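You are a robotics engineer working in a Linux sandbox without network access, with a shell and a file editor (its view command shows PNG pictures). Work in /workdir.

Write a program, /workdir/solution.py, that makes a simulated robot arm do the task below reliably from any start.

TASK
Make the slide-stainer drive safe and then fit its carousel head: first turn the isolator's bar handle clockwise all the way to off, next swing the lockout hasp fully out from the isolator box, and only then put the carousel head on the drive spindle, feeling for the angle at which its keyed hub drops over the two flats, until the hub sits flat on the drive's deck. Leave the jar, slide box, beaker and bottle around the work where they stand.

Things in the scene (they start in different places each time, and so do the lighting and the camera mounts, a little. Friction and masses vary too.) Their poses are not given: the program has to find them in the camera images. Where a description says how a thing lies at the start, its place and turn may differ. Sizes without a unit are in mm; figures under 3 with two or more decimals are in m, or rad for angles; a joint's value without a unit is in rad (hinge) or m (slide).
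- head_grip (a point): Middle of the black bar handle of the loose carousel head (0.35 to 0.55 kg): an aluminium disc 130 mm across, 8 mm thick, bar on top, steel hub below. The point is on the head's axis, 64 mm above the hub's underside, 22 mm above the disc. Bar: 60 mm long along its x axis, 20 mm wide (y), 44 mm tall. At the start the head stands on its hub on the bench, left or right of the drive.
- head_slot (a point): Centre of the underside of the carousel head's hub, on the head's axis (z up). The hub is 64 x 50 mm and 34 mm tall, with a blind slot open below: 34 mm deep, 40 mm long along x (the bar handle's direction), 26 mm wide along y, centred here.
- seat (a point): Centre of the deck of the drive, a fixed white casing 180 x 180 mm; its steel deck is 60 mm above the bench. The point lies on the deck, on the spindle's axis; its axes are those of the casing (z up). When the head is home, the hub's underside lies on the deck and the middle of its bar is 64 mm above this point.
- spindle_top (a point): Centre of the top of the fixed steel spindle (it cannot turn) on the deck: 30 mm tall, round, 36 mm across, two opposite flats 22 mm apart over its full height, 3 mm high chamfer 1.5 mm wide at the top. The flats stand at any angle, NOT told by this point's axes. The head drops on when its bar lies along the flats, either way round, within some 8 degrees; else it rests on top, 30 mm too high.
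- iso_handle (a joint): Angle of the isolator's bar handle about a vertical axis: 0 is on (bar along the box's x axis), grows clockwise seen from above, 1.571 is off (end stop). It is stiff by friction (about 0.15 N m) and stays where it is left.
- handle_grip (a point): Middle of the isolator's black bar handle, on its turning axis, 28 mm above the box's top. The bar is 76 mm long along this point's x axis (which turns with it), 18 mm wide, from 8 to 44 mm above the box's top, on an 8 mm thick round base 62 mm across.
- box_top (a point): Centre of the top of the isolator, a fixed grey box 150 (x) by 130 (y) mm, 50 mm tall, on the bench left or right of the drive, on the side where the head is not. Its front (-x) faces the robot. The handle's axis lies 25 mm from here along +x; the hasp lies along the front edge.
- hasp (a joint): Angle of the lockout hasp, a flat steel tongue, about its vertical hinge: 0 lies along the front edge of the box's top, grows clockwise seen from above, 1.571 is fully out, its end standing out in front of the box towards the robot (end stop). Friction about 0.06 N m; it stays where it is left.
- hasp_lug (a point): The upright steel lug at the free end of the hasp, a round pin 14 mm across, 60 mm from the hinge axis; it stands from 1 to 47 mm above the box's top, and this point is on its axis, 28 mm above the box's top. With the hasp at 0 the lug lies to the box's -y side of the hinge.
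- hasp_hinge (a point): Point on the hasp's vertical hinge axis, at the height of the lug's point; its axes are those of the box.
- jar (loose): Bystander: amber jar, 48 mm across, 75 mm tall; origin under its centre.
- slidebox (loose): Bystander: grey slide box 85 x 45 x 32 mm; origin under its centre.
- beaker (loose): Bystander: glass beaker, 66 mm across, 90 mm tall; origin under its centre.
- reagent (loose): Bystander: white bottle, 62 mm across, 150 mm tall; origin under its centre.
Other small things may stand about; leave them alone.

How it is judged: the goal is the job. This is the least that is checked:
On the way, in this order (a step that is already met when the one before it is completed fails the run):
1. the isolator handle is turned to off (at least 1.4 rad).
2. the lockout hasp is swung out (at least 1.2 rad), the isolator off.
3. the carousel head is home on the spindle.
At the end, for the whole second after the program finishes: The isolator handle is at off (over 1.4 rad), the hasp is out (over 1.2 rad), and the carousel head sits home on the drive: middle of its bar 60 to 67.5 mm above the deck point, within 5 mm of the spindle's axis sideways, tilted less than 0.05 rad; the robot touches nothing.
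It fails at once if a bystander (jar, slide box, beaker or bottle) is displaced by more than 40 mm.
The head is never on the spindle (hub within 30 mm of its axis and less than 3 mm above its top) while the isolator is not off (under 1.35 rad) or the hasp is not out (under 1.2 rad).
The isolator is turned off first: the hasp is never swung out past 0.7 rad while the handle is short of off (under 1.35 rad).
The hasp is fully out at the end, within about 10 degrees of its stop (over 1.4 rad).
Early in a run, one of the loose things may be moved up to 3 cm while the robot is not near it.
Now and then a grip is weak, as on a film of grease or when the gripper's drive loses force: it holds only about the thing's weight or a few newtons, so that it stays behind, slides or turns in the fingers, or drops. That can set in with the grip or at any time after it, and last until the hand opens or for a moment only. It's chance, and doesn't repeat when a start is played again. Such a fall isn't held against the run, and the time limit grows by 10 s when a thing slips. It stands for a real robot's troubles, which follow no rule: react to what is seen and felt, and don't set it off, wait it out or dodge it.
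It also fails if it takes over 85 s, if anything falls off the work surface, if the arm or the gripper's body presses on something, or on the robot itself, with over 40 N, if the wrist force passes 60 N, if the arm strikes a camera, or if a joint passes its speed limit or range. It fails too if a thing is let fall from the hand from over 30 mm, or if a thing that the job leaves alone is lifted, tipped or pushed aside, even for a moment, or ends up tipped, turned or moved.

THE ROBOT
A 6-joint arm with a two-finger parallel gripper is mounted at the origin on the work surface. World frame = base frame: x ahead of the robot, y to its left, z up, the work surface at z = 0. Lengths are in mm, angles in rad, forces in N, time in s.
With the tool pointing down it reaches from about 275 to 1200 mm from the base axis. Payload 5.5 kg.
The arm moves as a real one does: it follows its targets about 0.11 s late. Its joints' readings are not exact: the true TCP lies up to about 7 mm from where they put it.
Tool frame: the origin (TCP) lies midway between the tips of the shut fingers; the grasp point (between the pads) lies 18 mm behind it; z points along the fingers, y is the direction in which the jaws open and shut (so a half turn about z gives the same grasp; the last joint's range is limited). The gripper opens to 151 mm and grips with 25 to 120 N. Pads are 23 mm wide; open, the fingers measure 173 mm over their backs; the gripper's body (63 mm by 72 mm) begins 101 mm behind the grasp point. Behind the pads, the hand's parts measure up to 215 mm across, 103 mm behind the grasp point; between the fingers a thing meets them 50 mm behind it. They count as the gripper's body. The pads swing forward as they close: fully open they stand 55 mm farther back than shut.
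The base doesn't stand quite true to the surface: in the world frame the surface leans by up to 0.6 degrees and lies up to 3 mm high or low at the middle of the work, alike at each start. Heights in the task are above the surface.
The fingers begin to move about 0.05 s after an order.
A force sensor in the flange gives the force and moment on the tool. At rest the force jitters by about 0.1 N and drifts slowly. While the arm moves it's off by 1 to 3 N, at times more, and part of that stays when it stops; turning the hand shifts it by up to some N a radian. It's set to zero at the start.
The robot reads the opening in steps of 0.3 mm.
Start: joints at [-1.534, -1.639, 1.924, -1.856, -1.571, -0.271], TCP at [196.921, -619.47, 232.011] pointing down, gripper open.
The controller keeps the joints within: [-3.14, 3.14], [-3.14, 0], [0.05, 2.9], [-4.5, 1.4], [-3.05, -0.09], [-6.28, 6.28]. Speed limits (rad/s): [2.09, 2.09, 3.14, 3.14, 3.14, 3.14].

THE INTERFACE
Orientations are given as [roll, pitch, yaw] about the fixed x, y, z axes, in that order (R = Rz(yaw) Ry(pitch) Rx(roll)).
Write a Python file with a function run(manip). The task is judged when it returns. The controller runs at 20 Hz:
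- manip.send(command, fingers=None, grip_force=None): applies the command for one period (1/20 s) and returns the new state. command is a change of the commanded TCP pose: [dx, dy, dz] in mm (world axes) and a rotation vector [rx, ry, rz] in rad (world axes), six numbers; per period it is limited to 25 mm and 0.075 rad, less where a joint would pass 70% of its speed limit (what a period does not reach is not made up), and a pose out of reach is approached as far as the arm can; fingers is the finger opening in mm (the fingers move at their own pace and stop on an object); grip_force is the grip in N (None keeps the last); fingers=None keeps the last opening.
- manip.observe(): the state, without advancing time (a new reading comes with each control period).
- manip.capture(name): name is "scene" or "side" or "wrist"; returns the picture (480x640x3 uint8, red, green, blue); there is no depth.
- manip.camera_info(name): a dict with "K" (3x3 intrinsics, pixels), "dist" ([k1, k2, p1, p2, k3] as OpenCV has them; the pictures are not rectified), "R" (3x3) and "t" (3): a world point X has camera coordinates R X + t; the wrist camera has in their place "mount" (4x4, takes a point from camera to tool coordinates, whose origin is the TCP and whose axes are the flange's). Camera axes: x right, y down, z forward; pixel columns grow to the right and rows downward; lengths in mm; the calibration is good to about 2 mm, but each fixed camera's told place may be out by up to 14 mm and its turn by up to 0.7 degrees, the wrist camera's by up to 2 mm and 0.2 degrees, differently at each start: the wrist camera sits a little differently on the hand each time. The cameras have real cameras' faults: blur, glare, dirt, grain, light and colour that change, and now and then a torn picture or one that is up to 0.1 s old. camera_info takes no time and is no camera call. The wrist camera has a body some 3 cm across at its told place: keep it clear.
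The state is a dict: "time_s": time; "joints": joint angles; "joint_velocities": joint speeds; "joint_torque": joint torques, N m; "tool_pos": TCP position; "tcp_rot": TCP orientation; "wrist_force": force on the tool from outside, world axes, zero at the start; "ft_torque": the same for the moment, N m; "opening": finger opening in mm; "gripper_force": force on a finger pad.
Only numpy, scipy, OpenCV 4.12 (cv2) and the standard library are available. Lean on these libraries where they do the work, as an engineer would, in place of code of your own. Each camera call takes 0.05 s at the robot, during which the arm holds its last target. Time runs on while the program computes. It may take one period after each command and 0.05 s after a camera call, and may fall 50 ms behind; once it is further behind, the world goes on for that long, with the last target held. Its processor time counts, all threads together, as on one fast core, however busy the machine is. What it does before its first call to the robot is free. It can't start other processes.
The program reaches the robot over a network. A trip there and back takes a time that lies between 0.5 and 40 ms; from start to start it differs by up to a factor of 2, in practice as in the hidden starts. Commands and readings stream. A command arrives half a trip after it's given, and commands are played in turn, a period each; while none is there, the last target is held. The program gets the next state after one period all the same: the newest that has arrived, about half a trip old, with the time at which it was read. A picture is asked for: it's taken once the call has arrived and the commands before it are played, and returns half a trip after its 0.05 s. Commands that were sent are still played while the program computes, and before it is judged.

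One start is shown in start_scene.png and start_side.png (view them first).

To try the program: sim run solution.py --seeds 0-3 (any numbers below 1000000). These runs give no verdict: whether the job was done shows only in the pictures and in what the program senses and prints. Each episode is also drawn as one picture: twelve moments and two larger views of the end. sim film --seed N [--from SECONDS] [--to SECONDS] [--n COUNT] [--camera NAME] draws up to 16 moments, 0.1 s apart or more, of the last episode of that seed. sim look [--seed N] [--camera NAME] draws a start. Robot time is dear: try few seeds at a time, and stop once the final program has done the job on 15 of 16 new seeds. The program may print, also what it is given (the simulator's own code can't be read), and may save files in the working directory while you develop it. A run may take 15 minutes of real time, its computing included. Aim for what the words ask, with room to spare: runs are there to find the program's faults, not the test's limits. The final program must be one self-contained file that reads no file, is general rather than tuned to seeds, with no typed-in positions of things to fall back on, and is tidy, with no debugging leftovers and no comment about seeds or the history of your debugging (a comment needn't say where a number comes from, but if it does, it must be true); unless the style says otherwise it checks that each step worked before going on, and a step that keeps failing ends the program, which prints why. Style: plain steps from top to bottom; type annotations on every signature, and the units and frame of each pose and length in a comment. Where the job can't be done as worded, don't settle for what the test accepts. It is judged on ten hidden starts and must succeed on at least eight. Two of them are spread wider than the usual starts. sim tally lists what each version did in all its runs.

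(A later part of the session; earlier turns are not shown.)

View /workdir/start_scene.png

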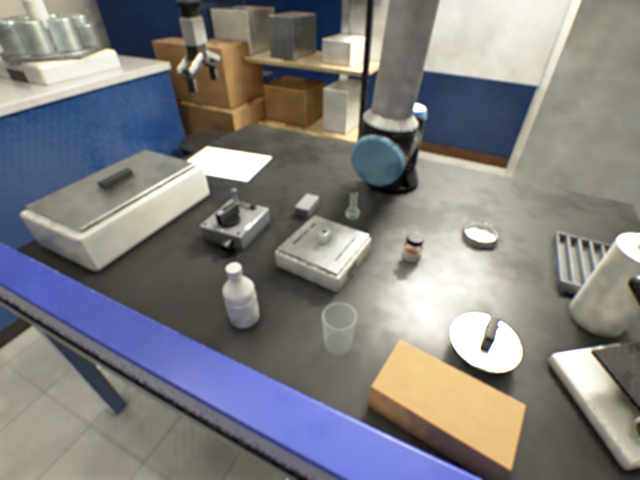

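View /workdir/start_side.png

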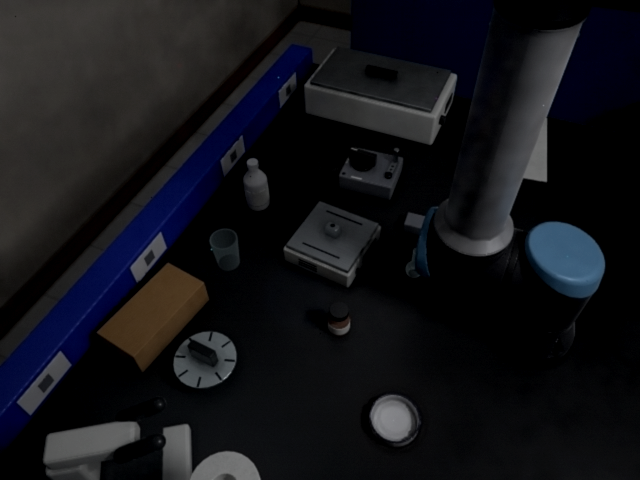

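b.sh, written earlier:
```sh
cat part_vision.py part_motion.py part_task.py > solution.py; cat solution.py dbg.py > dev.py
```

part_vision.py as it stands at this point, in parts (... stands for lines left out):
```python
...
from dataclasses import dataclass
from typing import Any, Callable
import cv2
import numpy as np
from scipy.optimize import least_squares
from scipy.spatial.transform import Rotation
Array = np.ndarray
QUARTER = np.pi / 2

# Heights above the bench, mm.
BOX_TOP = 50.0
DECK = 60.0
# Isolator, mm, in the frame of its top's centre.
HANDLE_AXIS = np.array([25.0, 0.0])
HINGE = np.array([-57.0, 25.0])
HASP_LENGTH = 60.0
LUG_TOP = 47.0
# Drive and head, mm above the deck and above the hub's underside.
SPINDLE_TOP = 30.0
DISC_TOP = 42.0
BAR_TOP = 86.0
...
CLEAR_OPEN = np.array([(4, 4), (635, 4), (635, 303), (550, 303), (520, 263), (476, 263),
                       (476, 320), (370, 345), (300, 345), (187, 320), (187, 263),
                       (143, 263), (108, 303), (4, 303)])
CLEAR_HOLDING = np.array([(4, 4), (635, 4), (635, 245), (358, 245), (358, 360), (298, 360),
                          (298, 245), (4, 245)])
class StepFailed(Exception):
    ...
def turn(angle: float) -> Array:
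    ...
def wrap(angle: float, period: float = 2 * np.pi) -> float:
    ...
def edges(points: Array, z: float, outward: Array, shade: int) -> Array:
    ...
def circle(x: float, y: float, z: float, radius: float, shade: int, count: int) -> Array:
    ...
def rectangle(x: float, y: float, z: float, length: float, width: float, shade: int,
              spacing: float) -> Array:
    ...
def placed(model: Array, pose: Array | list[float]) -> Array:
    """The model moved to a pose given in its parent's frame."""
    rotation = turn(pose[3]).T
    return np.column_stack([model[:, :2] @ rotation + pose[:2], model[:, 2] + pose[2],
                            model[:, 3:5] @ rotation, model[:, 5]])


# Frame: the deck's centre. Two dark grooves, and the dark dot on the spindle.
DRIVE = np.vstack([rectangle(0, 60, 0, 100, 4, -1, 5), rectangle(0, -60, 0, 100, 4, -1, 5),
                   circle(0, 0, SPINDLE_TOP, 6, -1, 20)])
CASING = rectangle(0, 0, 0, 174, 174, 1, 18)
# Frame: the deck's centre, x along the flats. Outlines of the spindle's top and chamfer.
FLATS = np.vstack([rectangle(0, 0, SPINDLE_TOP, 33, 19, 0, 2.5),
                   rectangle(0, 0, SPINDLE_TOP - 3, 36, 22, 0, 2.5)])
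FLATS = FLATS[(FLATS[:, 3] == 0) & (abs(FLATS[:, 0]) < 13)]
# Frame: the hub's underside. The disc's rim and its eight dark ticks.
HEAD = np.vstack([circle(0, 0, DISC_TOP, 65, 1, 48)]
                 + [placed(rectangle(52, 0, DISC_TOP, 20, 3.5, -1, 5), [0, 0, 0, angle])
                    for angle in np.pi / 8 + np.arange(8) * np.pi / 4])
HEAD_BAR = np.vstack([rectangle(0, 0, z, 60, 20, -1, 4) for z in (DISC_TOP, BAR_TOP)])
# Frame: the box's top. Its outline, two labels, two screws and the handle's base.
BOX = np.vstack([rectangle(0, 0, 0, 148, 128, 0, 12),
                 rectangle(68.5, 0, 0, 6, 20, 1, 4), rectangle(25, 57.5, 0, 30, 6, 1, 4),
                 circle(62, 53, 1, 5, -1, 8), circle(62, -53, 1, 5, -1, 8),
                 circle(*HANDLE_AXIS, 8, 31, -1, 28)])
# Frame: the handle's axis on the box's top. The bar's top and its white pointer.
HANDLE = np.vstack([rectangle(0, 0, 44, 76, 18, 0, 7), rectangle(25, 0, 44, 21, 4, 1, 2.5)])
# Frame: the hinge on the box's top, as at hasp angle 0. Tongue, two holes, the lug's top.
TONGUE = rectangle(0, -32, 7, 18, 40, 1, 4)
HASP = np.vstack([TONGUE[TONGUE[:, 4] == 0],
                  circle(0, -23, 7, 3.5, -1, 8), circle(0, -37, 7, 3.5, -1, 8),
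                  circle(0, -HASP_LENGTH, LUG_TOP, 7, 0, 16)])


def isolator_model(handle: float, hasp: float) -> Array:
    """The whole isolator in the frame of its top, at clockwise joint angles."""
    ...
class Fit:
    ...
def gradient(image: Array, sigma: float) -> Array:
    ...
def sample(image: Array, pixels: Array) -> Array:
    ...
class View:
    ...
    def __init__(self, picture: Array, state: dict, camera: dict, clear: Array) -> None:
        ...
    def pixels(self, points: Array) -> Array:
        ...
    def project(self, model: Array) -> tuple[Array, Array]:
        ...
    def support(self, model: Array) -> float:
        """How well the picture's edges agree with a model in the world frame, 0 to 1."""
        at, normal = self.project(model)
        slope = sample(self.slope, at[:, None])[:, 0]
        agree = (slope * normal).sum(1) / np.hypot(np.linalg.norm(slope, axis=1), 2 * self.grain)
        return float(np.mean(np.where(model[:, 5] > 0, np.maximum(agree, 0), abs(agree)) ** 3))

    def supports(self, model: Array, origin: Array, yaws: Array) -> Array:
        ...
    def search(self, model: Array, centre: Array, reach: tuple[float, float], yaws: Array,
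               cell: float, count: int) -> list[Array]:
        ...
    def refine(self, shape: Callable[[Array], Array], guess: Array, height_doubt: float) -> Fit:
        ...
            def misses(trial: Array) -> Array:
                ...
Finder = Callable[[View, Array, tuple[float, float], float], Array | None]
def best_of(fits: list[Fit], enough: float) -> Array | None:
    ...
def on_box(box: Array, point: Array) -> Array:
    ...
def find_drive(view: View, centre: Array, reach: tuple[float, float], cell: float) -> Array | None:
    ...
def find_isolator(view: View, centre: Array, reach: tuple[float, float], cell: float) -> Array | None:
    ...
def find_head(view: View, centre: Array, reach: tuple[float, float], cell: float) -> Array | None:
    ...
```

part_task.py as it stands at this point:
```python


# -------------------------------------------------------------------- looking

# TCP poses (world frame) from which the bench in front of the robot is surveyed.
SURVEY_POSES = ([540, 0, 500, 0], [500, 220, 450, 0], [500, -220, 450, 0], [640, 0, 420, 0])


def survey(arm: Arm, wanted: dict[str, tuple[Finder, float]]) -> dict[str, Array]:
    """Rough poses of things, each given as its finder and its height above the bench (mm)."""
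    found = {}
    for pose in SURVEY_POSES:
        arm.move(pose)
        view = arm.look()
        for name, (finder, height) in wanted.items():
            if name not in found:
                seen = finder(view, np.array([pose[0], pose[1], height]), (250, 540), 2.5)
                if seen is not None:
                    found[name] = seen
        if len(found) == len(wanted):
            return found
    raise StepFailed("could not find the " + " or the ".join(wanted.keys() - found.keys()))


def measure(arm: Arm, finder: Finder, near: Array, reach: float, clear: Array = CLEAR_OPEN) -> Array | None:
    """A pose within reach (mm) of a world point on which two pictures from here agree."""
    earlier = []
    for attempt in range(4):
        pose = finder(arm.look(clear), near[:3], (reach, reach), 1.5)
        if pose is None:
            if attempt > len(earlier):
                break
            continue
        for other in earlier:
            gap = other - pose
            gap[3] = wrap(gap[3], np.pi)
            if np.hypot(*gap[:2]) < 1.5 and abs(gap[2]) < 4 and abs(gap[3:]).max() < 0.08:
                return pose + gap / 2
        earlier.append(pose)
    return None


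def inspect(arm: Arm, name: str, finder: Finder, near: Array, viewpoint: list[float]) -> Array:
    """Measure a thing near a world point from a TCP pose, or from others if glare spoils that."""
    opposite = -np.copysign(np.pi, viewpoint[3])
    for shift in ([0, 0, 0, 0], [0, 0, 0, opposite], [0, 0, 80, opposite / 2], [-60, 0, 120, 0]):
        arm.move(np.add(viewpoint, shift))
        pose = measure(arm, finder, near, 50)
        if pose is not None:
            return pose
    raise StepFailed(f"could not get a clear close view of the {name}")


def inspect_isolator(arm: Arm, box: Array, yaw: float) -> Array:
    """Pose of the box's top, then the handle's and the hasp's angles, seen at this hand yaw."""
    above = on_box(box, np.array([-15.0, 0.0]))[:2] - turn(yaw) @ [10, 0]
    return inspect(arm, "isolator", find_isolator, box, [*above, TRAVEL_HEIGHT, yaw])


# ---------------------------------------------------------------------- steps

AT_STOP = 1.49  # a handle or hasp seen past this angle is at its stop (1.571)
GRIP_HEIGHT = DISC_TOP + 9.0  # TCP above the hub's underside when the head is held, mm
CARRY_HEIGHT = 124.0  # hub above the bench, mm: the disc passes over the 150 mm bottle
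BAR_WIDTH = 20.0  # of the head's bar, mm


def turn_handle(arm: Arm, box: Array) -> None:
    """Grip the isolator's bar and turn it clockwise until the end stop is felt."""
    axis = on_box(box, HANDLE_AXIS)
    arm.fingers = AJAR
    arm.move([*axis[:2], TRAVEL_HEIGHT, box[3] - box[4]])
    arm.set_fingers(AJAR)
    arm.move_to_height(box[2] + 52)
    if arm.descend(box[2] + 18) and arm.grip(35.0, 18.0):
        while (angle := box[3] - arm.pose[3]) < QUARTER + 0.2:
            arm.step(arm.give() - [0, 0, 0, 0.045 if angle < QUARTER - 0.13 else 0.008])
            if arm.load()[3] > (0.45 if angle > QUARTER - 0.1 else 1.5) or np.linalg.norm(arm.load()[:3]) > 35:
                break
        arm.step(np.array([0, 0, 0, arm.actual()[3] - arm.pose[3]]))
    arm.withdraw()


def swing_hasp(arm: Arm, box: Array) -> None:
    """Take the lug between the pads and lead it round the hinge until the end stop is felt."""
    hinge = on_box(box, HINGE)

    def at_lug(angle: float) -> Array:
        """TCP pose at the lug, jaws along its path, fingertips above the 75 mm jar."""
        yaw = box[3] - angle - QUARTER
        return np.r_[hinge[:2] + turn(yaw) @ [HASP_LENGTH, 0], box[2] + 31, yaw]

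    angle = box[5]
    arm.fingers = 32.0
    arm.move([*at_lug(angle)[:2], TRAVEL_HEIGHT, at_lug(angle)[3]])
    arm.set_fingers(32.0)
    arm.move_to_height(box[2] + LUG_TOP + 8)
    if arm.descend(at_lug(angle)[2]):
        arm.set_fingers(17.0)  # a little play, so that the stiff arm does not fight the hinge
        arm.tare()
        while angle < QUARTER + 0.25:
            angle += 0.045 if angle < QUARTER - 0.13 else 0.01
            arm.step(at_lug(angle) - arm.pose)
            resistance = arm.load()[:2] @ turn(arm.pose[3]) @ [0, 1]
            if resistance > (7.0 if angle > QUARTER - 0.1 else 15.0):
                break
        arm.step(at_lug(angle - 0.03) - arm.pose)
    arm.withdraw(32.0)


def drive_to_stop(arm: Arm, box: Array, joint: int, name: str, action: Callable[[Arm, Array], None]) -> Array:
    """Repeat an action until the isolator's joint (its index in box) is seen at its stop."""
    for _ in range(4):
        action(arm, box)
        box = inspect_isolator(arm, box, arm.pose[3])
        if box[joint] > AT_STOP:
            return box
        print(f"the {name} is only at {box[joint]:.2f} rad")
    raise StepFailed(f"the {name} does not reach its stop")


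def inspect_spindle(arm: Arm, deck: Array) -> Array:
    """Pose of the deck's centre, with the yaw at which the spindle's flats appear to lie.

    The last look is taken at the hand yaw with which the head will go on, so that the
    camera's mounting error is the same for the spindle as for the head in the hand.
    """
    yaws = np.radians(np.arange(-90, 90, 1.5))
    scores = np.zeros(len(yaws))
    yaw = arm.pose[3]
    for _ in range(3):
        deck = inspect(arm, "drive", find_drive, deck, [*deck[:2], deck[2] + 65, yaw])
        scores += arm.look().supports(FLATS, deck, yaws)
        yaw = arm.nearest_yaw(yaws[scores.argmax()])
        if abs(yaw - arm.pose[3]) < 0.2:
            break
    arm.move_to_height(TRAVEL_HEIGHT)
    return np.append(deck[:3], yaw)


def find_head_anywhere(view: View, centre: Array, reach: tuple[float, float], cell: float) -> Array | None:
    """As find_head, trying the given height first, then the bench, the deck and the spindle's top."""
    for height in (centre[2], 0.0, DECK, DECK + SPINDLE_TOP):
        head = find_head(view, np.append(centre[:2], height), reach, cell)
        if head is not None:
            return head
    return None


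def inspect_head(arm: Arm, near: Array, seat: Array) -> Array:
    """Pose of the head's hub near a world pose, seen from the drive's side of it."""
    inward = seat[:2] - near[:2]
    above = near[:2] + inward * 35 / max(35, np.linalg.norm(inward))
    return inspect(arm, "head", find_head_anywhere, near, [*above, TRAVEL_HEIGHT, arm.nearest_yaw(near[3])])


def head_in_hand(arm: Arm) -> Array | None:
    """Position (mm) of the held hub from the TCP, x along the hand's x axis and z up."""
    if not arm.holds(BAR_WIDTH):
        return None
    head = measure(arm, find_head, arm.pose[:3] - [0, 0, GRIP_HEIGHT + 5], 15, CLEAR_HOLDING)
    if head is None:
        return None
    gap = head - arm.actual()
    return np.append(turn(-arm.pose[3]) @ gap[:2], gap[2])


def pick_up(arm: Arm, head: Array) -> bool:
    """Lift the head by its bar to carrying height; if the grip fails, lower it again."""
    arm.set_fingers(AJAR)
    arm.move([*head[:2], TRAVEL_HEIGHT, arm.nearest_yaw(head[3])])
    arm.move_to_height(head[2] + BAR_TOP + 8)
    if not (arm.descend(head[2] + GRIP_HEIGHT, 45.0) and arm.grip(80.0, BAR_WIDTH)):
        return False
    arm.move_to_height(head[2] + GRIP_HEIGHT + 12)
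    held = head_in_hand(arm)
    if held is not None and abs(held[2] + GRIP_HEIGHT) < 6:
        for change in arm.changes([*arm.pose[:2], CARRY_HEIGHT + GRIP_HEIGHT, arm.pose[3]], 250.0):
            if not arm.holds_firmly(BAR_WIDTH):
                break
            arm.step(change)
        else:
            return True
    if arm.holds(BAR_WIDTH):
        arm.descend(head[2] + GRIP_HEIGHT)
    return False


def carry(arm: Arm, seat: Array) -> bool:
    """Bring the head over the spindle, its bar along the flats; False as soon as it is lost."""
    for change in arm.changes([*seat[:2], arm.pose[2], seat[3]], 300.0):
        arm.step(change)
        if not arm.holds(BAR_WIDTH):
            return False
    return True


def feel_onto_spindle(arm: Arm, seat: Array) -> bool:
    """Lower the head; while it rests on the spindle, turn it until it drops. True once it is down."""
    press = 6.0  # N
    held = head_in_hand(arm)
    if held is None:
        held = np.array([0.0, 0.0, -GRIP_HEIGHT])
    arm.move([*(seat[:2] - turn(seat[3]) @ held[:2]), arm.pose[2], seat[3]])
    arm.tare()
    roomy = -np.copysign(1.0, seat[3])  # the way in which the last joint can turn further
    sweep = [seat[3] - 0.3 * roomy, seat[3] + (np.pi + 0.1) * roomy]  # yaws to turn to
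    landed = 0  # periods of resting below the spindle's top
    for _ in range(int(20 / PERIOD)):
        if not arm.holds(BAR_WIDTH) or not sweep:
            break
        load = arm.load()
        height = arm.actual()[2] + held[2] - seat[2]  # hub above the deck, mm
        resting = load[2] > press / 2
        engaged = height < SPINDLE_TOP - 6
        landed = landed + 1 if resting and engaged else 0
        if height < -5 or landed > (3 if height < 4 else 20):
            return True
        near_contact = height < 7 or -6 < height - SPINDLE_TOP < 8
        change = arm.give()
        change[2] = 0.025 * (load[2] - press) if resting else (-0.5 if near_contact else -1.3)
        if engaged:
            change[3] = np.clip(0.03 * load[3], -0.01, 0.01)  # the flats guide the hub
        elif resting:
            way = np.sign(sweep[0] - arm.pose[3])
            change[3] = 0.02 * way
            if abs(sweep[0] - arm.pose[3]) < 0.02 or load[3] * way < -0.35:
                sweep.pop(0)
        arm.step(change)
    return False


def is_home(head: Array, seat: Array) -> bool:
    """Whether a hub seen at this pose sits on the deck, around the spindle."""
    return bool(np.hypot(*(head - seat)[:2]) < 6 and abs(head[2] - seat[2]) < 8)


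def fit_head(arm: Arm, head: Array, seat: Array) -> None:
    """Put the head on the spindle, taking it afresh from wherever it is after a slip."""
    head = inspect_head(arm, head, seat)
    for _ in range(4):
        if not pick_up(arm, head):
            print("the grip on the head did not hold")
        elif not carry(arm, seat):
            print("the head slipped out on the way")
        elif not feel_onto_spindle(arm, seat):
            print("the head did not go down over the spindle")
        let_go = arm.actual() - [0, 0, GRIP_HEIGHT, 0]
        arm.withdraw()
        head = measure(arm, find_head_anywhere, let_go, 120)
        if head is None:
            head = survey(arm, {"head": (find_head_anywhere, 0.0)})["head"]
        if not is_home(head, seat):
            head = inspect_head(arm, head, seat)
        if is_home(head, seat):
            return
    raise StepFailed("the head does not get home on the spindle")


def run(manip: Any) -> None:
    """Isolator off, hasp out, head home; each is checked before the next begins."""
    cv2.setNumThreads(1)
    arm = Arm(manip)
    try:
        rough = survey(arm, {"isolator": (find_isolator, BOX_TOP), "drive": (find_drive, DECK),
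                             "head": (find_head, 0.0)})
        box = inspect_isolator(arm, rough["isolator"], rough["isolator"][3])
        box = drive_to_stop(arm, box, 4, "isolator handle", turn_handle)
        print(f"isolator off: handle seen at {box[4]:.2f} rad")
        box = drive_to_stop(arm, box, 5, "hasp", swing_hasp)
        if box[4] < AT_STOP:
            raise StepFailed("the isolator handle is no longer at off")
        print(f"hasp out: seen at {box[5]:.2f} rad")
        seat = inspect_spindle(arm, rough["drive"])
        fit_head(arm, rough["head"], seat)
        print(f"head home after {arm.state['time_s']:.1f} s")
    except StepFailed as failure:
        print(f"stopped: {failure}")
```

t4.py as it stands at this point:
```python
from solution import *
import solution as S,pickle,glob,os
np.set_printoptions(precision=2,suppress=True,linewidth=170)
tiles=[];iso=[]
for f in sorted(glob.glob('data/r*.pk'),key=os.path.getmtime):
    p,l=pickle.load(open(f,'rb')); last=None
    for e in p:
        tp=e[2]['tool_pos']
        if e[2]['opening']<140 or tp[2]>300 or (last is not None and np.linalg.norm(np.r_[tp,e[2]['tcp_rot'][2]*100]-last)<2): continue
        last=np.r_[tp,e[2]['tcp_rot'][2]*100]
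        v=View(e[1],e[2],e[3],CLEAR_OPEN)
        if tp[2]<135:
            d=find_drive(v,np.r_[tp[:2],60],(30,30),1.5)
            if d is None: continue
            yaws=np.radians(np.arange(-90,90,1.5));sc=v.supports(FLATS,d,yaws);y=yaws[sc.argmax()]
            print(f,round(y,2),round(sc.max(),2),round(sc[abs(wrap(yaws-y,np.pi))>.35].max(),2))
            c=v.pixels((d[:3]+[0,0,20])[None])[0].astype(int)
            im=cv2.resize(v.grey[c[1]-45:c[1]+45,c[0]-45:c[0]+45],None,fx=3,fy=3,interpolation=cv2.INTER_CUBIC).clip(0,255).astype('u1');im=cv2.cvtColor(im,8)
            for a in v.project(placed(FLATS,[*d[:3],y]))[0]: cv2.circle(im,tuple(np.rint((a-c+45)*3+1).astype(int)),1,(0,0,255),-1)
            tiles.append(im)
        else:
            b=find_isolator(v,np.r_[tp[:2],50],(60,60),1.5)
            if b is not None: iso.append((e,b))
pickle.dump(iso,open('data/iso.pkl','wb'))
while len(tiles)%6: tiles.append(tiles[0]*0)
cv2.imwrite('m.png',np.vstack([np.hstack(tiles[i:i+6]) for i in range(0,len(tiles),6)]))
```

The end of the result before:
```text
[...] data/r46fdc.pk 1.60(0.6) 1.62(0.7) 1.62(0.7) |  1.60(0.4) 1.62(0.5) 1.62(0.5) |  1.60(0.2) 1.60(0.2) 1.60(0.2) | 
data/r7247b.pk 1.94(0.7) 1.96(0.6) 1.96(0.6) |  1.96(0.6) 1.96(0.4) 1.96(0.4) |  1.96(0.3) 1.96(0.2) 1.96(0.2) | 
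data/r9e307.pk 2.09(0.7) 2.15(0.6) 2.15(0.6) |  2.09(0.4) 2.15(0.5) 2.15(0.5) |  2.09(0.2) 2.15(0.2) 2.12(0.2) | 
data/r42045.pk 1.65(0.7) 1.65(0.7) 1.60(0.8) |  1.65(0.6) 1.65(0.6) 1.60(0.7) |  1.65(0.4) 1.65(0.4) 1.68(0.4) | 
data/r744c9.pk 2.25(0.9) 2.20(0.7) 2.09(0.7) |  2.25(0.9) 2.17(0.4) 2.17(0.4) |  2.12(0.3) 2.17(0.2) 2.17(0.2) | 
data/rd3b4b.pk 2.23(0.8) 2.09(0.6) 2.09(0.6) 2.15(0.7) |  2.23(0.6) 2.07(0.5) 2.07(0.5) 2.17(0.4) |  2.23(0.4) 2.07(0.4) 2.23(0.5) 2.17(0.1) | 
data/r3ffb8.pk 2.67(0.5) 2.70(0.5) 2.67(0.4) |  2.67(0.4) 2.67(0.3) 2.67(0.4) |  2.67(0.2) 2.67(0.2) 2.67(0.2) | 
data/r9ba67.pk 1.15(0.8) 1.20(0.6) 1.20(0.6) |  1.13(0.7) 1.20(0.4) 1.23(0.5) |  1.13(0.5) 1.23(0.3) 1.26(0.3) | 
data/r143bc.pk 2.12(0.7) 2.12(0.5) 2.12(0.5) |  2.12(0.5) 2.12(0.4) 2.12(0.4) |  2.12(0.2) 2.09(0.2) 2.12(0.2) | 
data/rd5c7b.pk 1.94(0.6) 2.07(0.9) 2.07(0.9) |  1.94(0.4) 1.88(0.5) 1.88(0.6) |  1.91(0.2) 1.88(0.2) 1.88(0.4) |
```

```bash
cd /workdir; python3 - <<'E'
def sub(f,*pairs):
    s=open(f).read()
    for a,b in pairs:
        assert a in s,a
        s=s.replace(a,b)
    open(f,'w').write(s)
sub('part_vision.py',("[-57.0, 25.0]","[-55.0, 25.0]"),("rectangle(0, 0, 0, 148, 128, 0, 12)","rectangle(0, 0, -4.5, 150, 130, 0, 12)"),
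("rectangle(68.5, 0, 0, 6, 20, 1, 4), rectangle(25, 57.5,","rectangle(69, 0, 0, 6, 20, 1, 4), rectangle(25, 58,"),
("rectangle(0, 0, 44, 76, 18, 0, 7), rectangle(25, 0, 44, 21, 4, 1, 2.5)","rectangle(0, 0, 44, 75, 17, 0, 7), rectangle(26, 0, 44, 20, 4, 1, 2.5)"),
("rectangle(0, -32, 7, 18, 40, 1, 4)","rectangle(0, -31, 5, 18, 40, 1, 4)"),
("circle(0, -23, 7, 3.5, -1, 8), circle(0, -37, 7, 3.5, -1, 8)","circle(0, -21.5, 5, 3.5, -1, 8), circle(0, -35.5, 5, 3.5, -1, 8)"),
("""        agree = (slope * normal).sum(1) / np.hypot(np.linalg.norm(slope, axis=1), 2 * self.grain)
        return float(np.mean(np.where(model[:, 5] > 0, np.maximum(agree, 0), abs(agree)) ** 3))
""","""        strength = np.linalg.norm(slope, axis=1) + 1e-6
        cosine = (slope * normal).sum(1) / strength
        cosine = np.where(model[:, 5] > 0, np.maximum(cosine, 0), abs(cosine))
        return float(np.mean((strength / np.hypot(strength, 2 * self.grain)) ** 3 * cosine ** 24))
"""))
sub('part_task.py',("""        arm.tare()
        while angle < QUARTER + 0.25:
            angle += 0.045 if angle < QUARTER - 0.13 else 0.01
            arm.step(at_lug(angle) - arm.pose)
            resistance = arm.load()[:2] @ turn(arm.pose[3]) @ [0, 1]
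            if resistance > (7.0 if angle > QUARTER - 0.1 else 15.0):
                break
""","""        for last, stride, limit in ((QUARTER - 0.14, 0.045, 20.0), (QUARTER + 0.25, 0.01, 6.0)):
            arm.tare()  # turning the hand shifts the force reading
            while angle < last and arm.load()[:2] @ turn(arm.pose[3])[:, 1] < limit:
                angle += stride
                arm.step(at_lug(angle) - arm.pose)
"""),
("""        yaw = arm.nearest_yaw(yaws[scores.argmax()])
        if abs(yaw - arm.pose[3]) < 0.2:
            break
""","""        off = wrap(yaws[scores.argmax()] - arm.pose[3], np.pi)
        if abs(off) < 0.25:
            yaw = arm.pose[3] + off
            break
        yaw = arm.nearest_yaw(arm.pose[3] + off)
"""),
("""    landed = 0  # periods of resting below the spindle's top
""","""    rested = 0  # periods for which the head has been resting on something
"""),
("""        landed = landed + 1 if resting and engaged else 0
        if height < -5 or landed > (3 if height < 4 else 20):
""","""        rested = rested + 1 if resting else 0
        if height < -5 or (engaged and rested > (3 if height < 4 else 20)):
"""),
("""        elif resting:
            way = np.sign(sweep[0] - arm.pose[3])
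            change[3] = 0.02 * way
""","""        elif rested > 6:
            way = np.sign(sweep[0] - arm.pose[3])
            change[[0, 1, 3]] = 0.0, 0.0, 0.02 * way
            arm.zero[:2] += load[:2]  # turning the hand shifts the sideways force reading
"""))
E
sh b.sh; python3 t4.py >/dev/null; python3 -c "
import pickle,numpy as np
np.set_printoptions(precision=2,suppress=True)
print(np.array([b for e,b in pickle.load(open('data/iso.pkl','rb'))])[:18])"
cat > sweeptest.py <<'E'

def _run(manip):
    arm=Arm(manip)
    rough=survey(arm,{"drive":(find_drive,DECK),"head":(find_head,0.0)})
    seat=inspect_spindle(arm,rough["drive"])
    k=int(open('cnt').read());open('cnt','w').write(str(k+1))
    seat=seat+[[0,0,0,1.3],[2.2,1.8,0,-0.35],[-1,2,0,0.8]][k%3]
    try: fit_head(arm,rough["head"],seat); print('home')
    except StepFailed as f: print(f)
E
echo 0 > cnt; cat dev.py sweeptest.py > dev2.py; for s in 2 3 4; do sim run dev2.py --seeds $s | grep -v drawn; done
```

```text
[[ 611.22  224.56   47.9     0.03    0.06    0.05]
 [ 613.1   224.11   47.74    0.03    1.58    0.05]
 [ 612.2   222.19   48.35    0.03    1.56    1.56]
 [ 600.66 -328.41   48.82   -0.17    0.1     0.09]
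 [ 601.12 -326.52   49.37   -0.17    1.58    0.08]
 [ 603.15 -326.78   49.9    -0.17    1.57    1.57]
 [ 551.19  328.01   44.73    0.      0.15    0.05]
 [ 550.93  327.9    44.82    0.      1.59    0.05]
 [ 550.42  328.3    45.59   -0.      1.57    1.56]
 [ 586.16 -360.38   50.24    0.02    0.1     0.15]
 [ 586.07 -360.89   50.78    0.02    1.59    0.15]
 [ 585.47 -360.37   51.5     0.02    1.58    1.58]
 [ 514.64 -183.84   45.74   -0.12    0.08    0.15]
 [ 512.17 -184.09   45.93   -0.12    1.58    0.15]
 [ 511.63 -181.62   47.55   -0.12    1.58    1.57]
 [ 414.78  384.28   44.96   -0.15    0.05    0.16]
 [ 412.48  386.01   45.08   -0.15    1.57    0.16]
 [ 414.17  388.38   45.62   -0.15    1.57    1.56]]
seed 2: ran (30.47 s, 0.17 s of it while the program computed)
  peaks (forces smoothed over 0.04 s; joint_speed as a share of its limit): {'wrist_N': 11.99, 'joint_speed': 0.58}
  printed:
    [2.7] survey  {'drive': array([550.94, -39.11,  58.41,  -0.16]), 'head': array([429.22, 217.49,   8.24,   1.59])} [0.89, 0.91] 
    [4.7] measure find_drive [549.59 -38.8   58.21  -0.16] [1.0, 1.0] 
    [6.9] measure find_drive [549.91 -36.82  58.15  -0.16] [0.96, 0.96] 
    [7.5] inspect_spindle  [549.91 -36.82  58.15  -1.57]  
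    [9.1] measure find_head_anywhere [439.25 234.56  -3.31   1.59] [0.97, 0.97] 
    [14.1] measure find_head [438.24 234.21   7.77   1.59] [0.89, 0.89] 
    [14.1] head_in_hand  [  0.27  -0.48 -51.53]  
    [14.9] pick_up  True  
    [16.3] carry  True  
    [16.8] measure find_head [549.33 -37.2  122.48   2.87] [0.85, 0.85] 
    [16.8] head_in_hand  [ -0.02  -0.52 -52.04]  
    [27.2] feel_onto_spindle  True  end [ 0.94 -0.08  0.32  1.81] load [-1.62 -0.29 13.86 -0.01]
    [29.1] measure find_head_anywhere [551.43 -37.    58.01   1.54] [0.95, 0.95] 
    home
    saved 069bc t 29.1667
1 run
seed 3: ran (26.85 s, 0.41 s of it while the program computed)
  peaks (forces smoothed over 0.04 s; joint_speed as a share of its limit): {'wrist_N': 19.49, 'joint_speed': 0.43}
  printed:
    [2.7] survey  {'drive': array([518.58, -70.97,  58.83,   0.04]), 'head': array([534.24, 292.7 ,   9.37,   2.31])} [0.95, 0.91] 
    [4.9] measure find_drive [517.67 -72.24  59.23   0.04] [1.0, 1.0] 
    [6.7] measure find_drive [517.24 -72.36  59.18   0.04] [1.0, 1.0] 
    [7.4] inspect_spindle  [517.24 -72.36  59.18  -0.99]  
    [9.2] measure find_head_anywhere [552.95 289.01  -1.61   2.31] [1.0, 1.0] 
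    [14.1] measure find_head [552.16 288.61   9.54   2.31] [0.9, 0.9] 
    [14.1] head_in_hand  [  0.09  -0.3  -51.42]  
    [14.9] pick_up  True  
    [16.5] carry  True  
    [17.1] measure find_head [518.54 -70.18 122.15   1.8 ] [0.88, 0.88] 
    [17.1] head_in_hand  [ -0.31  -0.44 -52.39]  
    [23.6] feel_onto_spindle  True  end [-0.32 -0.75 -0.04  0.28] load [-6.83 -1.64 13.39  0.06]
    [25.6] measure find_head_anywhere [518.34 -70.9   58.17   2.09] [0.95, 0.95] 
    home
    saved 212fd t 25.55
1 run
seed 4: ran (31.31 s, 0.29 s of it while the program computed)
  peaks (forces smoothed over 0.04 s; joint_speed as a share of its limit): {'wrist_N': 11.78, 'joint_speed': 0.42}
  printed:
    [2.7] survey  {'drive': array([539.22,   6.27,  56.86,  -0.16]), 'head': array([ 649.47, -201.45,    5.93,    2.22])} [0.93, 0.92] 
    [4.8] measure find_drive [538.41   5.53  56.53  -0.16] [1.0, 1.0] 
    [6.8] measure find_drive [537.74   5.39  56.46  -0.16] [1.0, 1.0] 
    [7.5] inspect_spindle  [537.74   5.39  56.46  -1.18]  
    [8.9] measure find_head_anywhere [ 666.51 -214.09   -1.76    2.22] [1.0, 1.0] 
    [13.9] measure find_head [ 665.78 -214.      9.32    2.23] [0.94, 0.94] 
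    [13.9] head_in_hand  [ -0.13  -0.32 -51.61]  
    [14.7] pick_up  True  
    [16.0] carry  True  
    [16.5] measure find_head [535.94   7.28 122.57   2.77] [0.89, 0.9] 
    [16.5] head_in_hand  [ -0.39  -0.33 -52.08]  
    [28.1] feel_onto_spindle  True  end [0.78 0.18 0.25 2.23] load [-3.16  1.72 12.13  0.01]
    [30.0] measure find_head_anywhere [537.51   7.71  55.97   1.85] [0.96, 0.95] 
    home
    saved 64728 t 30.0083
1 run
```

```bash
cd /workdir; cat > droptest.py <<'E'

def _run(manip):
    arm=Arm(manip)
    rough=survey(arm,{"drive":(find_drive,DECK),"head":(find_head,0.0)})
    seat=inspect_spindle(arm,rough["drive"])
    k=int(open('cnt').read());open('cnt','w').write(str(k+1))
    D=[220,160,120,75,35,10][k%6];st=[0];step=arm.step
    def s2(c):
        if arm.fingers==0 and st[0]==0 and np.hypot(*(arm.actual()-seat)[:2])<D+25: st[0]=1;print('drop',D)
        if 0<st[0]<5:
            st[0]+=1;arm.fingers=24;step(c);arm.fingers=0;arm.state=dict(arm.state,opening=18)
        else: step(c)
    arm.step=s2
    try: fit_head(arm,rough["head"],seat); print('home')
    except StepFailed as f: print(f)
E
echo 0 > cnt; cat dev.py droptest.py > dev2.py; for s in 3 3 3 3 3; do sim run dev2.py --seeds $s | grep -v drawn | sed '4,13d'; done
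```

```text
seed 3: ran (33.02 s, 0.21 s of it while the program computed)
  peaks (forces smoothed over 0.04 s; joint_speed as a share of its limit): {'wrist_N': 13.31, 'joint_speed': 0.42}
  printed:
    the head slipped out on the way
    [17.2] measure find_head_anywhere [500.5  105.37  -1.56   2.66] [0.14, 0.98, 0.12, 0.98] 
    [18.4] measure find_head_anywhere [500.42 105.52  -1.78   2.66] [1.0, 1.0] 
    [23.3] measure find_head [499.49 105.47   9.56   2.66] [0.91, 0.91] 
    [23.3] head_in_hand  [ -0.25  -0.27 -51.3 ]  
    [24.1] pick_up  True  
    [25.1] carry  True  
    [25.6] measure find_head [516.26 -71.86 122.3    2.15] [0.9, 0.9] 
    [25.6] head_in_hand  [ -0.59  -0.37 -52.26]  
    [29.8] feel_onto_spindle  True  end [ 1.1  -0.55 -0.31  0.  ] load [-1.54  0.24 14.2  -0.  ]
    [31.7] measure find_head_anywhere [517.59 -72.31  58.17   2.15] [0.92, 0.92] 
    home
    saved 0ca9b t 31.7167
1 run
seed 3: ran (25.84 s, 0.98 s of it while the program computed)
  peaks (forces smoothed over 0.04 s; joint_speed as a share of its limit): {'wrist_N': 11.23, 'joint_speed': 0.43}
  printed:
    the head slipped out on the way
    [17.7] measure find_head_anywhere None [0.1, 0.17, 0.12, 0.15, 0.1, 0.16, 0.12, 0.15] 
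    could not find the head
    saved 09814 t 24.5417
1 run
seed 3: ran (25.97 s, 1.02 s of it while the program computed)
  peaks (forces smoothed over 0.04 s; joint_speed as a share of its limit): {'wrist_N': 11.26, 'joint_speed': 0.43}
  printed:
    the head slipped out on the way
    [17.6] measure find_head_anywhere None [0.15, 0.12, 0.12, 0.09, 0.1, 0.15, 0.11, 0.09] 
    could not find the head
    saved 46949 t 24.675
1 run
seed 3: ran (26.06 s, 0.95 s of it while the program computed)
  peaks (forces smoothed over 0.04 s; joint_speed as a share of its limit): {'wrist_N': 11.23, 'joint_speed': 0.43}
  printed:
    the head slipped out on the way
    [17.8] measure find_head_anywhere None [0.12, 0.14, 0.14, 0.13, 0.12, 0.13, 0.16, 0.12] 
    could not find the head
    saved 437f4 t 24.7583
1 run
seed 3: ran (19.31 s, 0.3 s of it while the program computed)
  peaks (forces smoothed over 0.04 s; joint_speed as a share of its limit): {'wrist_N': 11.26, 'joint_speed': 0.43}
  printed:
    the head slipped out on the way
    [17.9] measure find_head_anywhere [518.78 -73.28  57.93   2.15] [0.21, 0.38, 0.95, 0.22, 0.39, 0.94] 
    home
    saved 57c79 t 18.0083
1 run
```

```bash
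cd /workdir; python3 -c "
import pickle,cv2,numpy as np
r=[]
for n in '09814 46949 437f4'.split():
    p,l=pickle.load(open(f'data/r{n}.pk','rb'));r.append(np.hstack([p[k][1][:,:,::-1] for k in (-5,-4,-3)]))
cv2.imwrite('m.png',np.vstack(r))"
```

View /workdir/m.png

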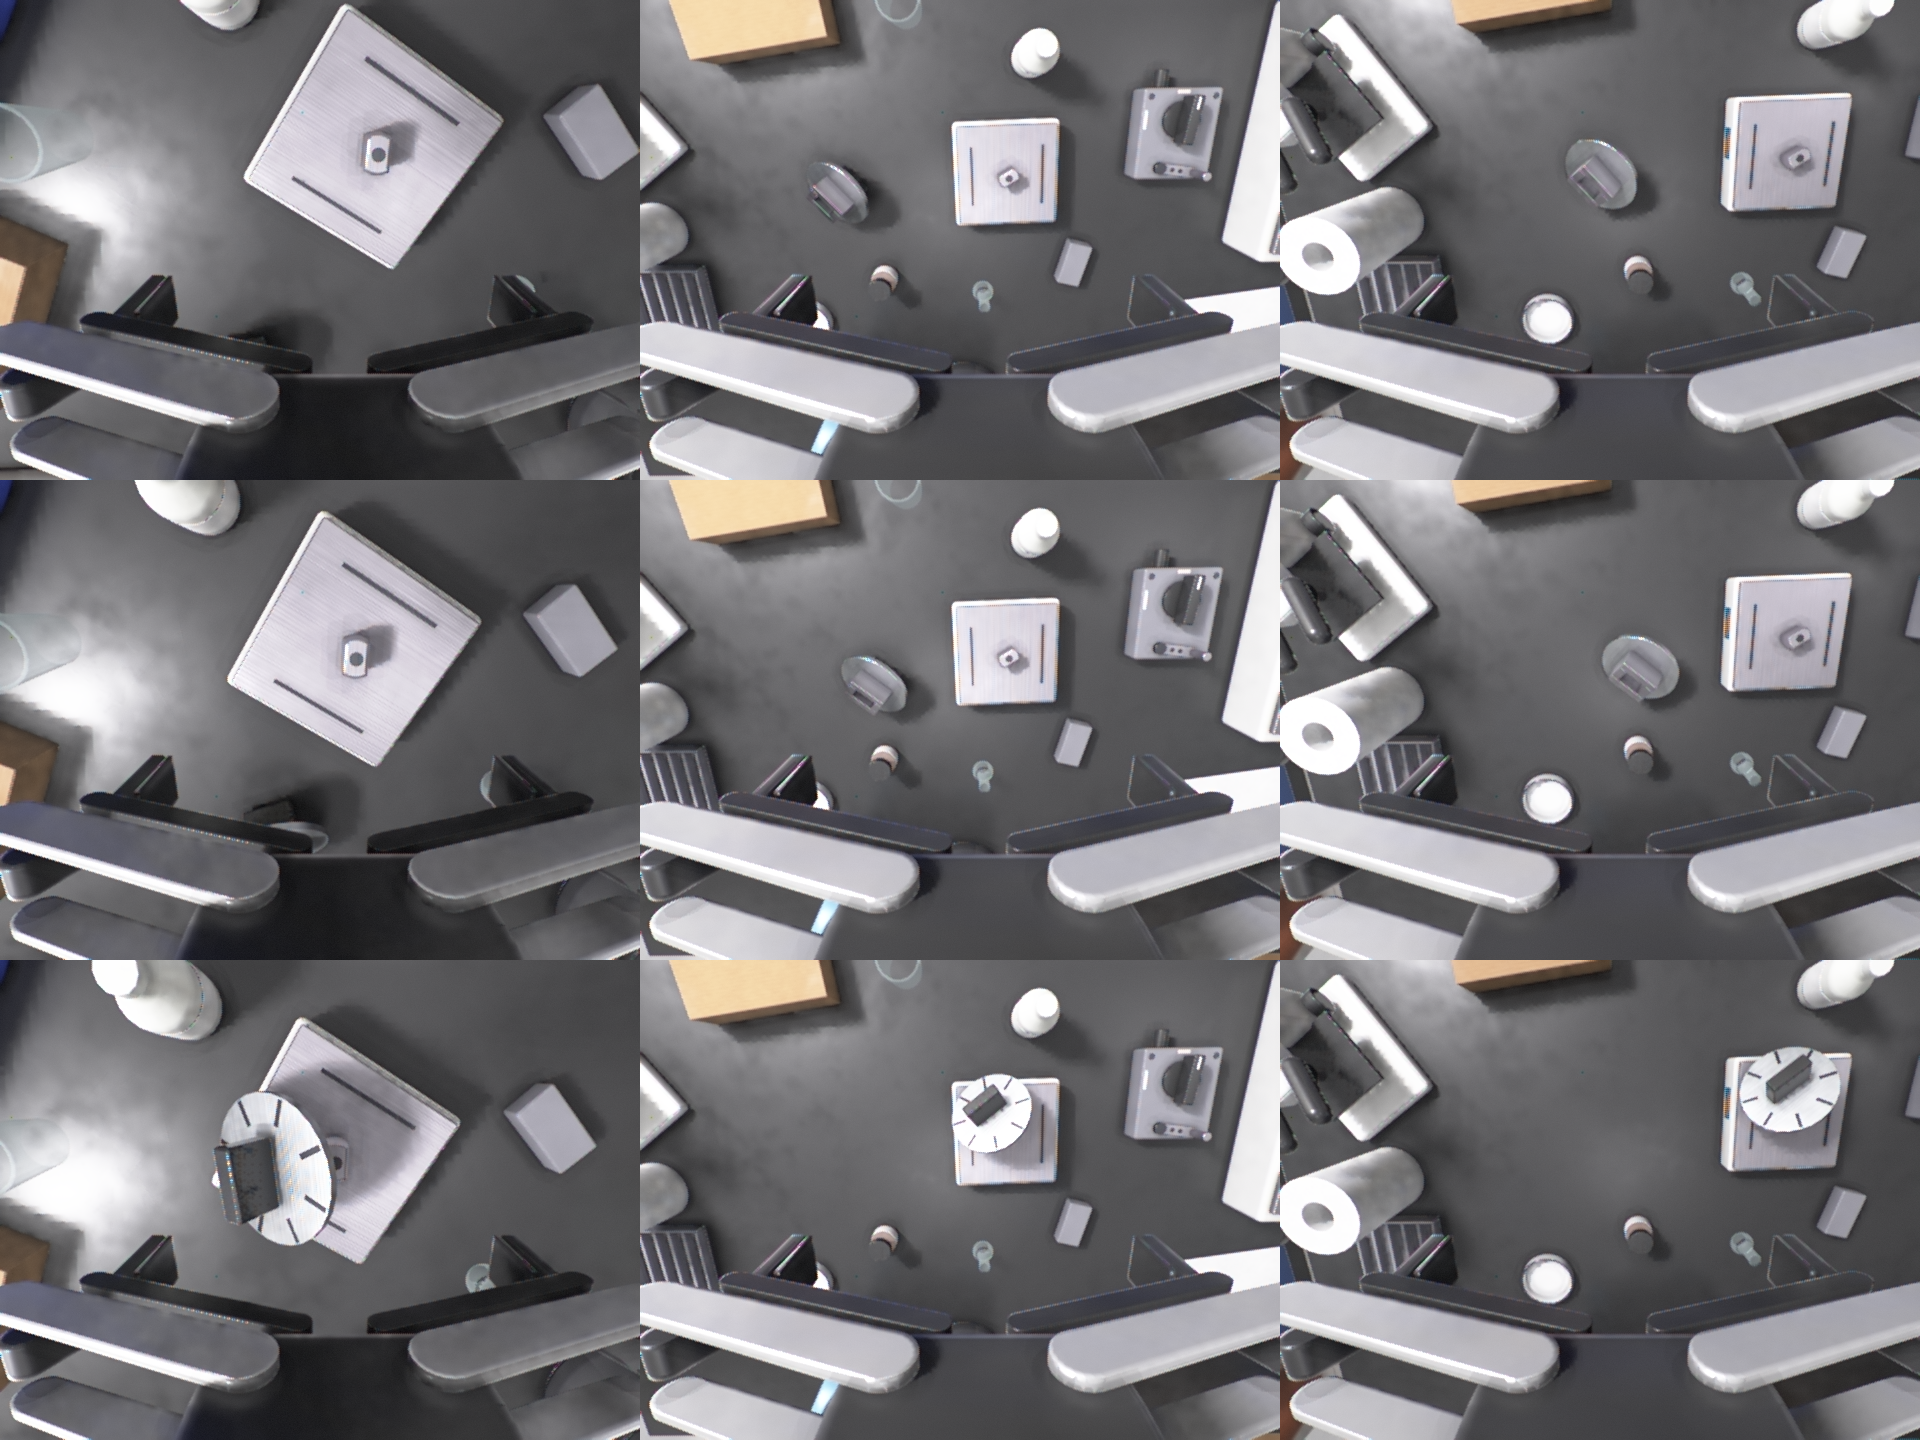

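```bash
cd /workdir; python3 - <<'E'
def sub(f,*pairs):
    s=open(f).read()
    for a,b in pairs:
        assert a in s,a
        s=s.replace(a,b)
    open(f,'w').write(s)
sub('part_task.py',
('''def pick_up(arm: Arm, head: Array) -> bool:
    """Lift the head by its bar to carrying height; if the grip fails, lower it again."""''',
'''def pick_up(arm: Arm, head: Array, yaw: float) -> bool:
    """Lift the head by its bar, turning the hand to a yaw; if the grip fails, lower it again."""'''),
('''    if held is not None and abs(held[2] + GRIP_HEIGHT) < 6:
        for change in arm.changes([*arm.pose[:2], CARRY_HEIGHT + GRIP_HEIGHT, arm.pose[3]], 250.0):
''','''    came_along = arm.load()[2] < -2.5 if held is None else abs(held[2] + GRIP_HEIGHT) < 6
    if came_along:
        for change in arm.changes([*arm.pose[:2], CARRY_HEIGHT + GRIP_HEIGHT, yaw], 250.0):
'''),
('''    """Bring the head over the spindle, its bar along the flats; False as soon as it is lost."""
    for change in arm.changes([*seat[:2], arm.pose[2], seat[3]], 300.0):''',
'''    """Bring the head over the spindle; False as soon as it is lost."""
    for change in arm.changes([*seat[:2], *arm.pose[2:]], 400.0):'''),
("pick_up(arm, head):","pick_up(arm, head, seat[3]):"),
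('''survey(arm, {"head": (find_head_anywhere, 0.0)})["head"]''','''survey(arm, {"head upright": (find_head_anywhere, 0.0)})["head upright"]'''),
('''    for height in (centre[2], 0.0, DECK, DECK + SPINDLE_TOP):
''','''    for height in dict.fromkeys((centre[2], 0.0, DECK, DECK + SPINDLE_TOP)):
'''))
E
sh b.sh; for s in 10 13-14 24; do sim run dev.py --seeds $s | grep -v drawn; done
```

```text
seed 10: ran (45.09 s, 0.74 s of it while the program computed)
  peaks (forces smoothed over 0.04 s; joint_speed as a share of its limit): {'wrist_N': 30.75, 'joint_speed': 0.61}
  printed:
    [2.7] survey  {'isolator': array([520.34, 413.04,  44.71,  -0.07,   0.11,   0.04]), 'drive': array([545.92,  35.1 ,  57.38,  -0.13]), 'head': array([ 521.14, -261.34,    7.89,    2.05])} [0.67, 0.95, 0.91] 
    [5.2] measure find_isolator [520.16 411.71  45.02  -0.07   0.12   0.04] [0.81, 0.81] 
    [14.2] measure find_isolator [522.58 411.22  45.05  -0.07   1.58   0.04] [0.82, 0.82] 
    isolator off: handle seen at 1.58 rad
    [23.4] measure find_isolator [521.53 408.71  46.13  -0.07   1.57   1.56] [0.8, 0.78] 
    hasp out: seen at 1.56 rad
    [25.4] measure find_drive [546.45  31.44  57.3   -0.13] [0.98, 0.98] 
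    [27.3] measure find_drive [547.15  32.97  57.1   -0.13] [0.99, 0.99] 
    [27.9] inspect_spindle  [547.15  32.97  57.1   -2.17]  
    [29.7] measure find_head_anywhere [ 526.73 -287.16   -1.86    2.05] [1.0, 1.0] 
    [34.7] measure find_head [ 527.33 -286.03    9.46    2.06] [0.95, 0.95] 
    [34.7] head_in_hand  [ -0.33   1.22 -51.37]  
    [35.9] pick_up  True  
    [37.1] carry  True  
    [37.6] measure find_head [548.19  32.79 122.56   0.97] [0.88, 0.88] 
    [37.6] head_in_hand  [ -0.58   1.28 -52.12]  
    [41.8] feel_onto_spindle  True  end [-1.03  0.14  0.26  0.  ] load [-1.66  0.31 11.45  0.02]
    [43.7] measure find_head_anywhere [547.17  32.6   57.18   0.98] [0.99, 0.98] 
    head home after 43.7 s
    saved 47973 t 43.7917
1 run
seed 13: ran (45.34 s, 0.72 s of it while the program computed)
  peaks (forces smoothed over 0.04 s; joint_speed as a share of its limit): {'wrist_N': 13.28, 'joint_speed': 0.55}
  printed:
    [2.7] survey  {'isolator': array([612.5 , 268.29,  30.4 ,   0.1 ,   0.09,   0.18]), 'drive': array([556.94, -35.65,  59.41,   0.11]), 'head': array([ 576.55, -319.65,    8.77,    2.85])} [0.59, 0.91, 0.92] 
    [4.9] measure find_isolator [610.2  261.25  47.46   0.09   0.06   0.09] [0.78, 0.79] 
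    [14.0] measure find_isolator [608.08 262.01  46.79   0.09   1.59   0.1 ] [0.62, 0.63] 
    isolator off: handle seen at 1.59 rad
    [23.3] measure find_isolator [608.74 264.51  48.81   0.09   1.58   1.57] [0.78, 0.79] 
    hasp out: seen at 1.57 rad
    [25.1] measure find_drive [553.69 -32.48  59.46   0.11] [0.99, 0.99] 
    [27.2] measure find_drive [552.61 -34.05  59.38   0.11] [0.99, 0.99] 
    [27.8] inspect_spindle  [552.61 -34.05  59.38  -1.88]  
    [29.8] measure find_head_anywhere [ 567.66 -351.76    0.1     2.85] [0.99, 0.99] 
    [34.8] measure find_head [ 566.17 -352.72   11.36    2.85] [0.93, 0.93] 
    [34.8] head_in_hand  [ -0.78  -1.53 -51.37]  
    [36.3] pick_up  True  
    [37.5] carry  True  
    [38.1] measure find_head [551.   -32.83 123.4    1.26] [0.7, 0.68] 
    [38.1] head_in_hand  [ -0.69  -1.55 -51.22]  
    [42.1] feel_onto_spindle  True  end [ 1.6  -1.31 -0.18  0.  ] load [-1.47  0.64 12.21  0.03]
    [44.0] measure find_head_anywhere [552.42 -34.01  57.9    1.26] [0.81, 0.81] 
    head home after 44.0 s
    saved b38e9 t 44.0417
seed 14: ran (44.12 s, 0.71 s of it while the program computed)
  peaks (forces smoothed over 0.04 s; joint_speed as a share of its limit): {'wrist_N': 12.15, 'joint_speed': 0.45}
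  printed:
    [2.7] survey  {'isolator': array([427.92, 263.62,  46.47,  -0.21,   0.09,   0.18]), 'drive': array([436.39, -74.79,  57.69,   0.15]), 'head': array([ 674.02, -214.16,    7.51,    2.92])} [0.8, 0.95, 0.91] 
    [5.0] measure find_isolator [426.98 263.39  46.96  -0.21   0.11   0.19] [0.84, 0.86] 
    [14.1] measure find_isolator [427.16 264.07  46.38  -0.21   1.59   0.2 ] [0.74, 0.73] 
    isolator off: handle seen at 1.59 rad
    [23.0] measure find_isolator [427.79 263.96  47.1   -0.21   1.57   1.57] [0.73, 0.74] 
    hasp out: seen at 1.57 rad
    [24.9] measure find_drive [436.19 -75.14  58.05   0.15] [0.99, 0.99] 
    [26.6] measure find_drive [435.66 -74.73  57.77   0.15] [1.0, 1.0] 
    [27.3] inspect_spindle  [435.66 -74.73  57.77  -2.36]  
    [28.9] measure find_head_anywhere [ 695.14 -222.58    1.4     2.92] [0.88, 0.9] 
    [34.0] measure find_head [ 694.61 -221.77   11.33    2.92] [0.84, 0.83] 
    [34.0] head_in_hand  [  0.28  -0.53 -52.66]  
    [35.1] pick_up  True  
    [36.2] carry  True  
    [36.7] measure find_head [434.94 -73.92 121.02   0.79] [0.8, 0.8] 
    [36.7] head_in_hand  [ -0.11  -0.75 -53.61]  
    [40.8] feel_onto_spindle  True  end [ 0.77 -0.81  1.22 -0.01] load [-1.79  1.51 12.33 -0.01]
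    [42.8] measure find_head_anywhere [435.88 -74.78  57.14   0.78] [0.91, 0.91] 
    head home after 42.8 s
    saved 4993a t 42.8167
2 run
seed 24: ran (60.35 s, 0.92 s of it while the program computed)
  peaks (forces smoothed over 0.04 s; joint_speed as a share of its limit): {'wrist_N': 13.61, 'joint_speed': 0.67}
  printed:
    [4.3] survey  {'isolator': array([ 522.3 , -398.58,   48.67,   -0.03,    0.08,    0.09]), 'drive': array([435.91, -62.  ,  56.46,   0.01]), 'head': array([507.12, 277.56,   8.44,   0.94])} [0.63, 0.8, 0.16, 0.88] 
    [7.0] measure find_isolator [ 520.05 -401.59   48.72   -0.04    0.05    0.08] [0.83, 0.84] 
    [16.0] measure find_isolator [ 519.59 -405.35   48.46   -0.03    1.6     0.09] [0.72, 0.72] 
    isolator off: handle seen at 1.60 rad
    [25.4] measure find_isolator [ 515.55 -404.45   49.39   -0.04    1.58    1.58] [0.77, 0.76] 
    hasp out: seen at 1.58 rad
    [27.4] measure find_drive [430.43 -65.87  56.91   0.01] [0.99, 0.99] 
    [29.9] measure find_drive [434.34 -65.94  56.31   0.01] [0.87, 0.91] 
    [30.6] inspect_spindle  [434.34 -65.94  56.31  -1.26]  
    [32.4] measure find_head_anywhere None [0.45, 0.45, 0.2, 0.24, 0.49, 0.49, 0.23, 0.24] 
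    [35.6] measure find_head_anywhere [502.66 278.44  -2.9    0.94] [0.99, 0.99] 
    [40.7] measure find_head [501.16 278.74  -2.99   0.94] [0.92, 0.9] 
    [40.7] head_in_hand  [ -0.57   1.25 -63.  ]  
    [41.4] pick_up  False  
    the grip on the head did not hold
    [43.4] measure find_head_anywhere [501.38 279.28  -3.     0.94] [1.0, 1.0] 
    [44.4] measure find_head_anywhere [501.4  279.05  -2.98   0.94] [1.0, 1.0] 
    [49.3] measure find_head [499.81 279.26   7.83   0.94] [0.9, 0.9] 
    [49.3] head_in_hand  [ -0.47   1.12 -51.88]  
    [51.2] pick_up  True  
    [52.5] carry  True  
    [53.0] measure find_head [434.93 -65.08 122.71   1.89] [0.62, 0.62] 
    [53.0] head_in_hand  [ -0.39   1.05 -51.92]  
    [57.0] feel_onto_spindle  True  end [-0.52 -0.91  1.37  0.01] load [-2.38  0.83 12.97  0.02]
    [59.0] measure find_head_anywhere [434.81 -65.71  56.6    1.9 ] [0.68, 0.68] 
    head home after 59.0 s
    saved 55e5a t 59.05
1 run
```

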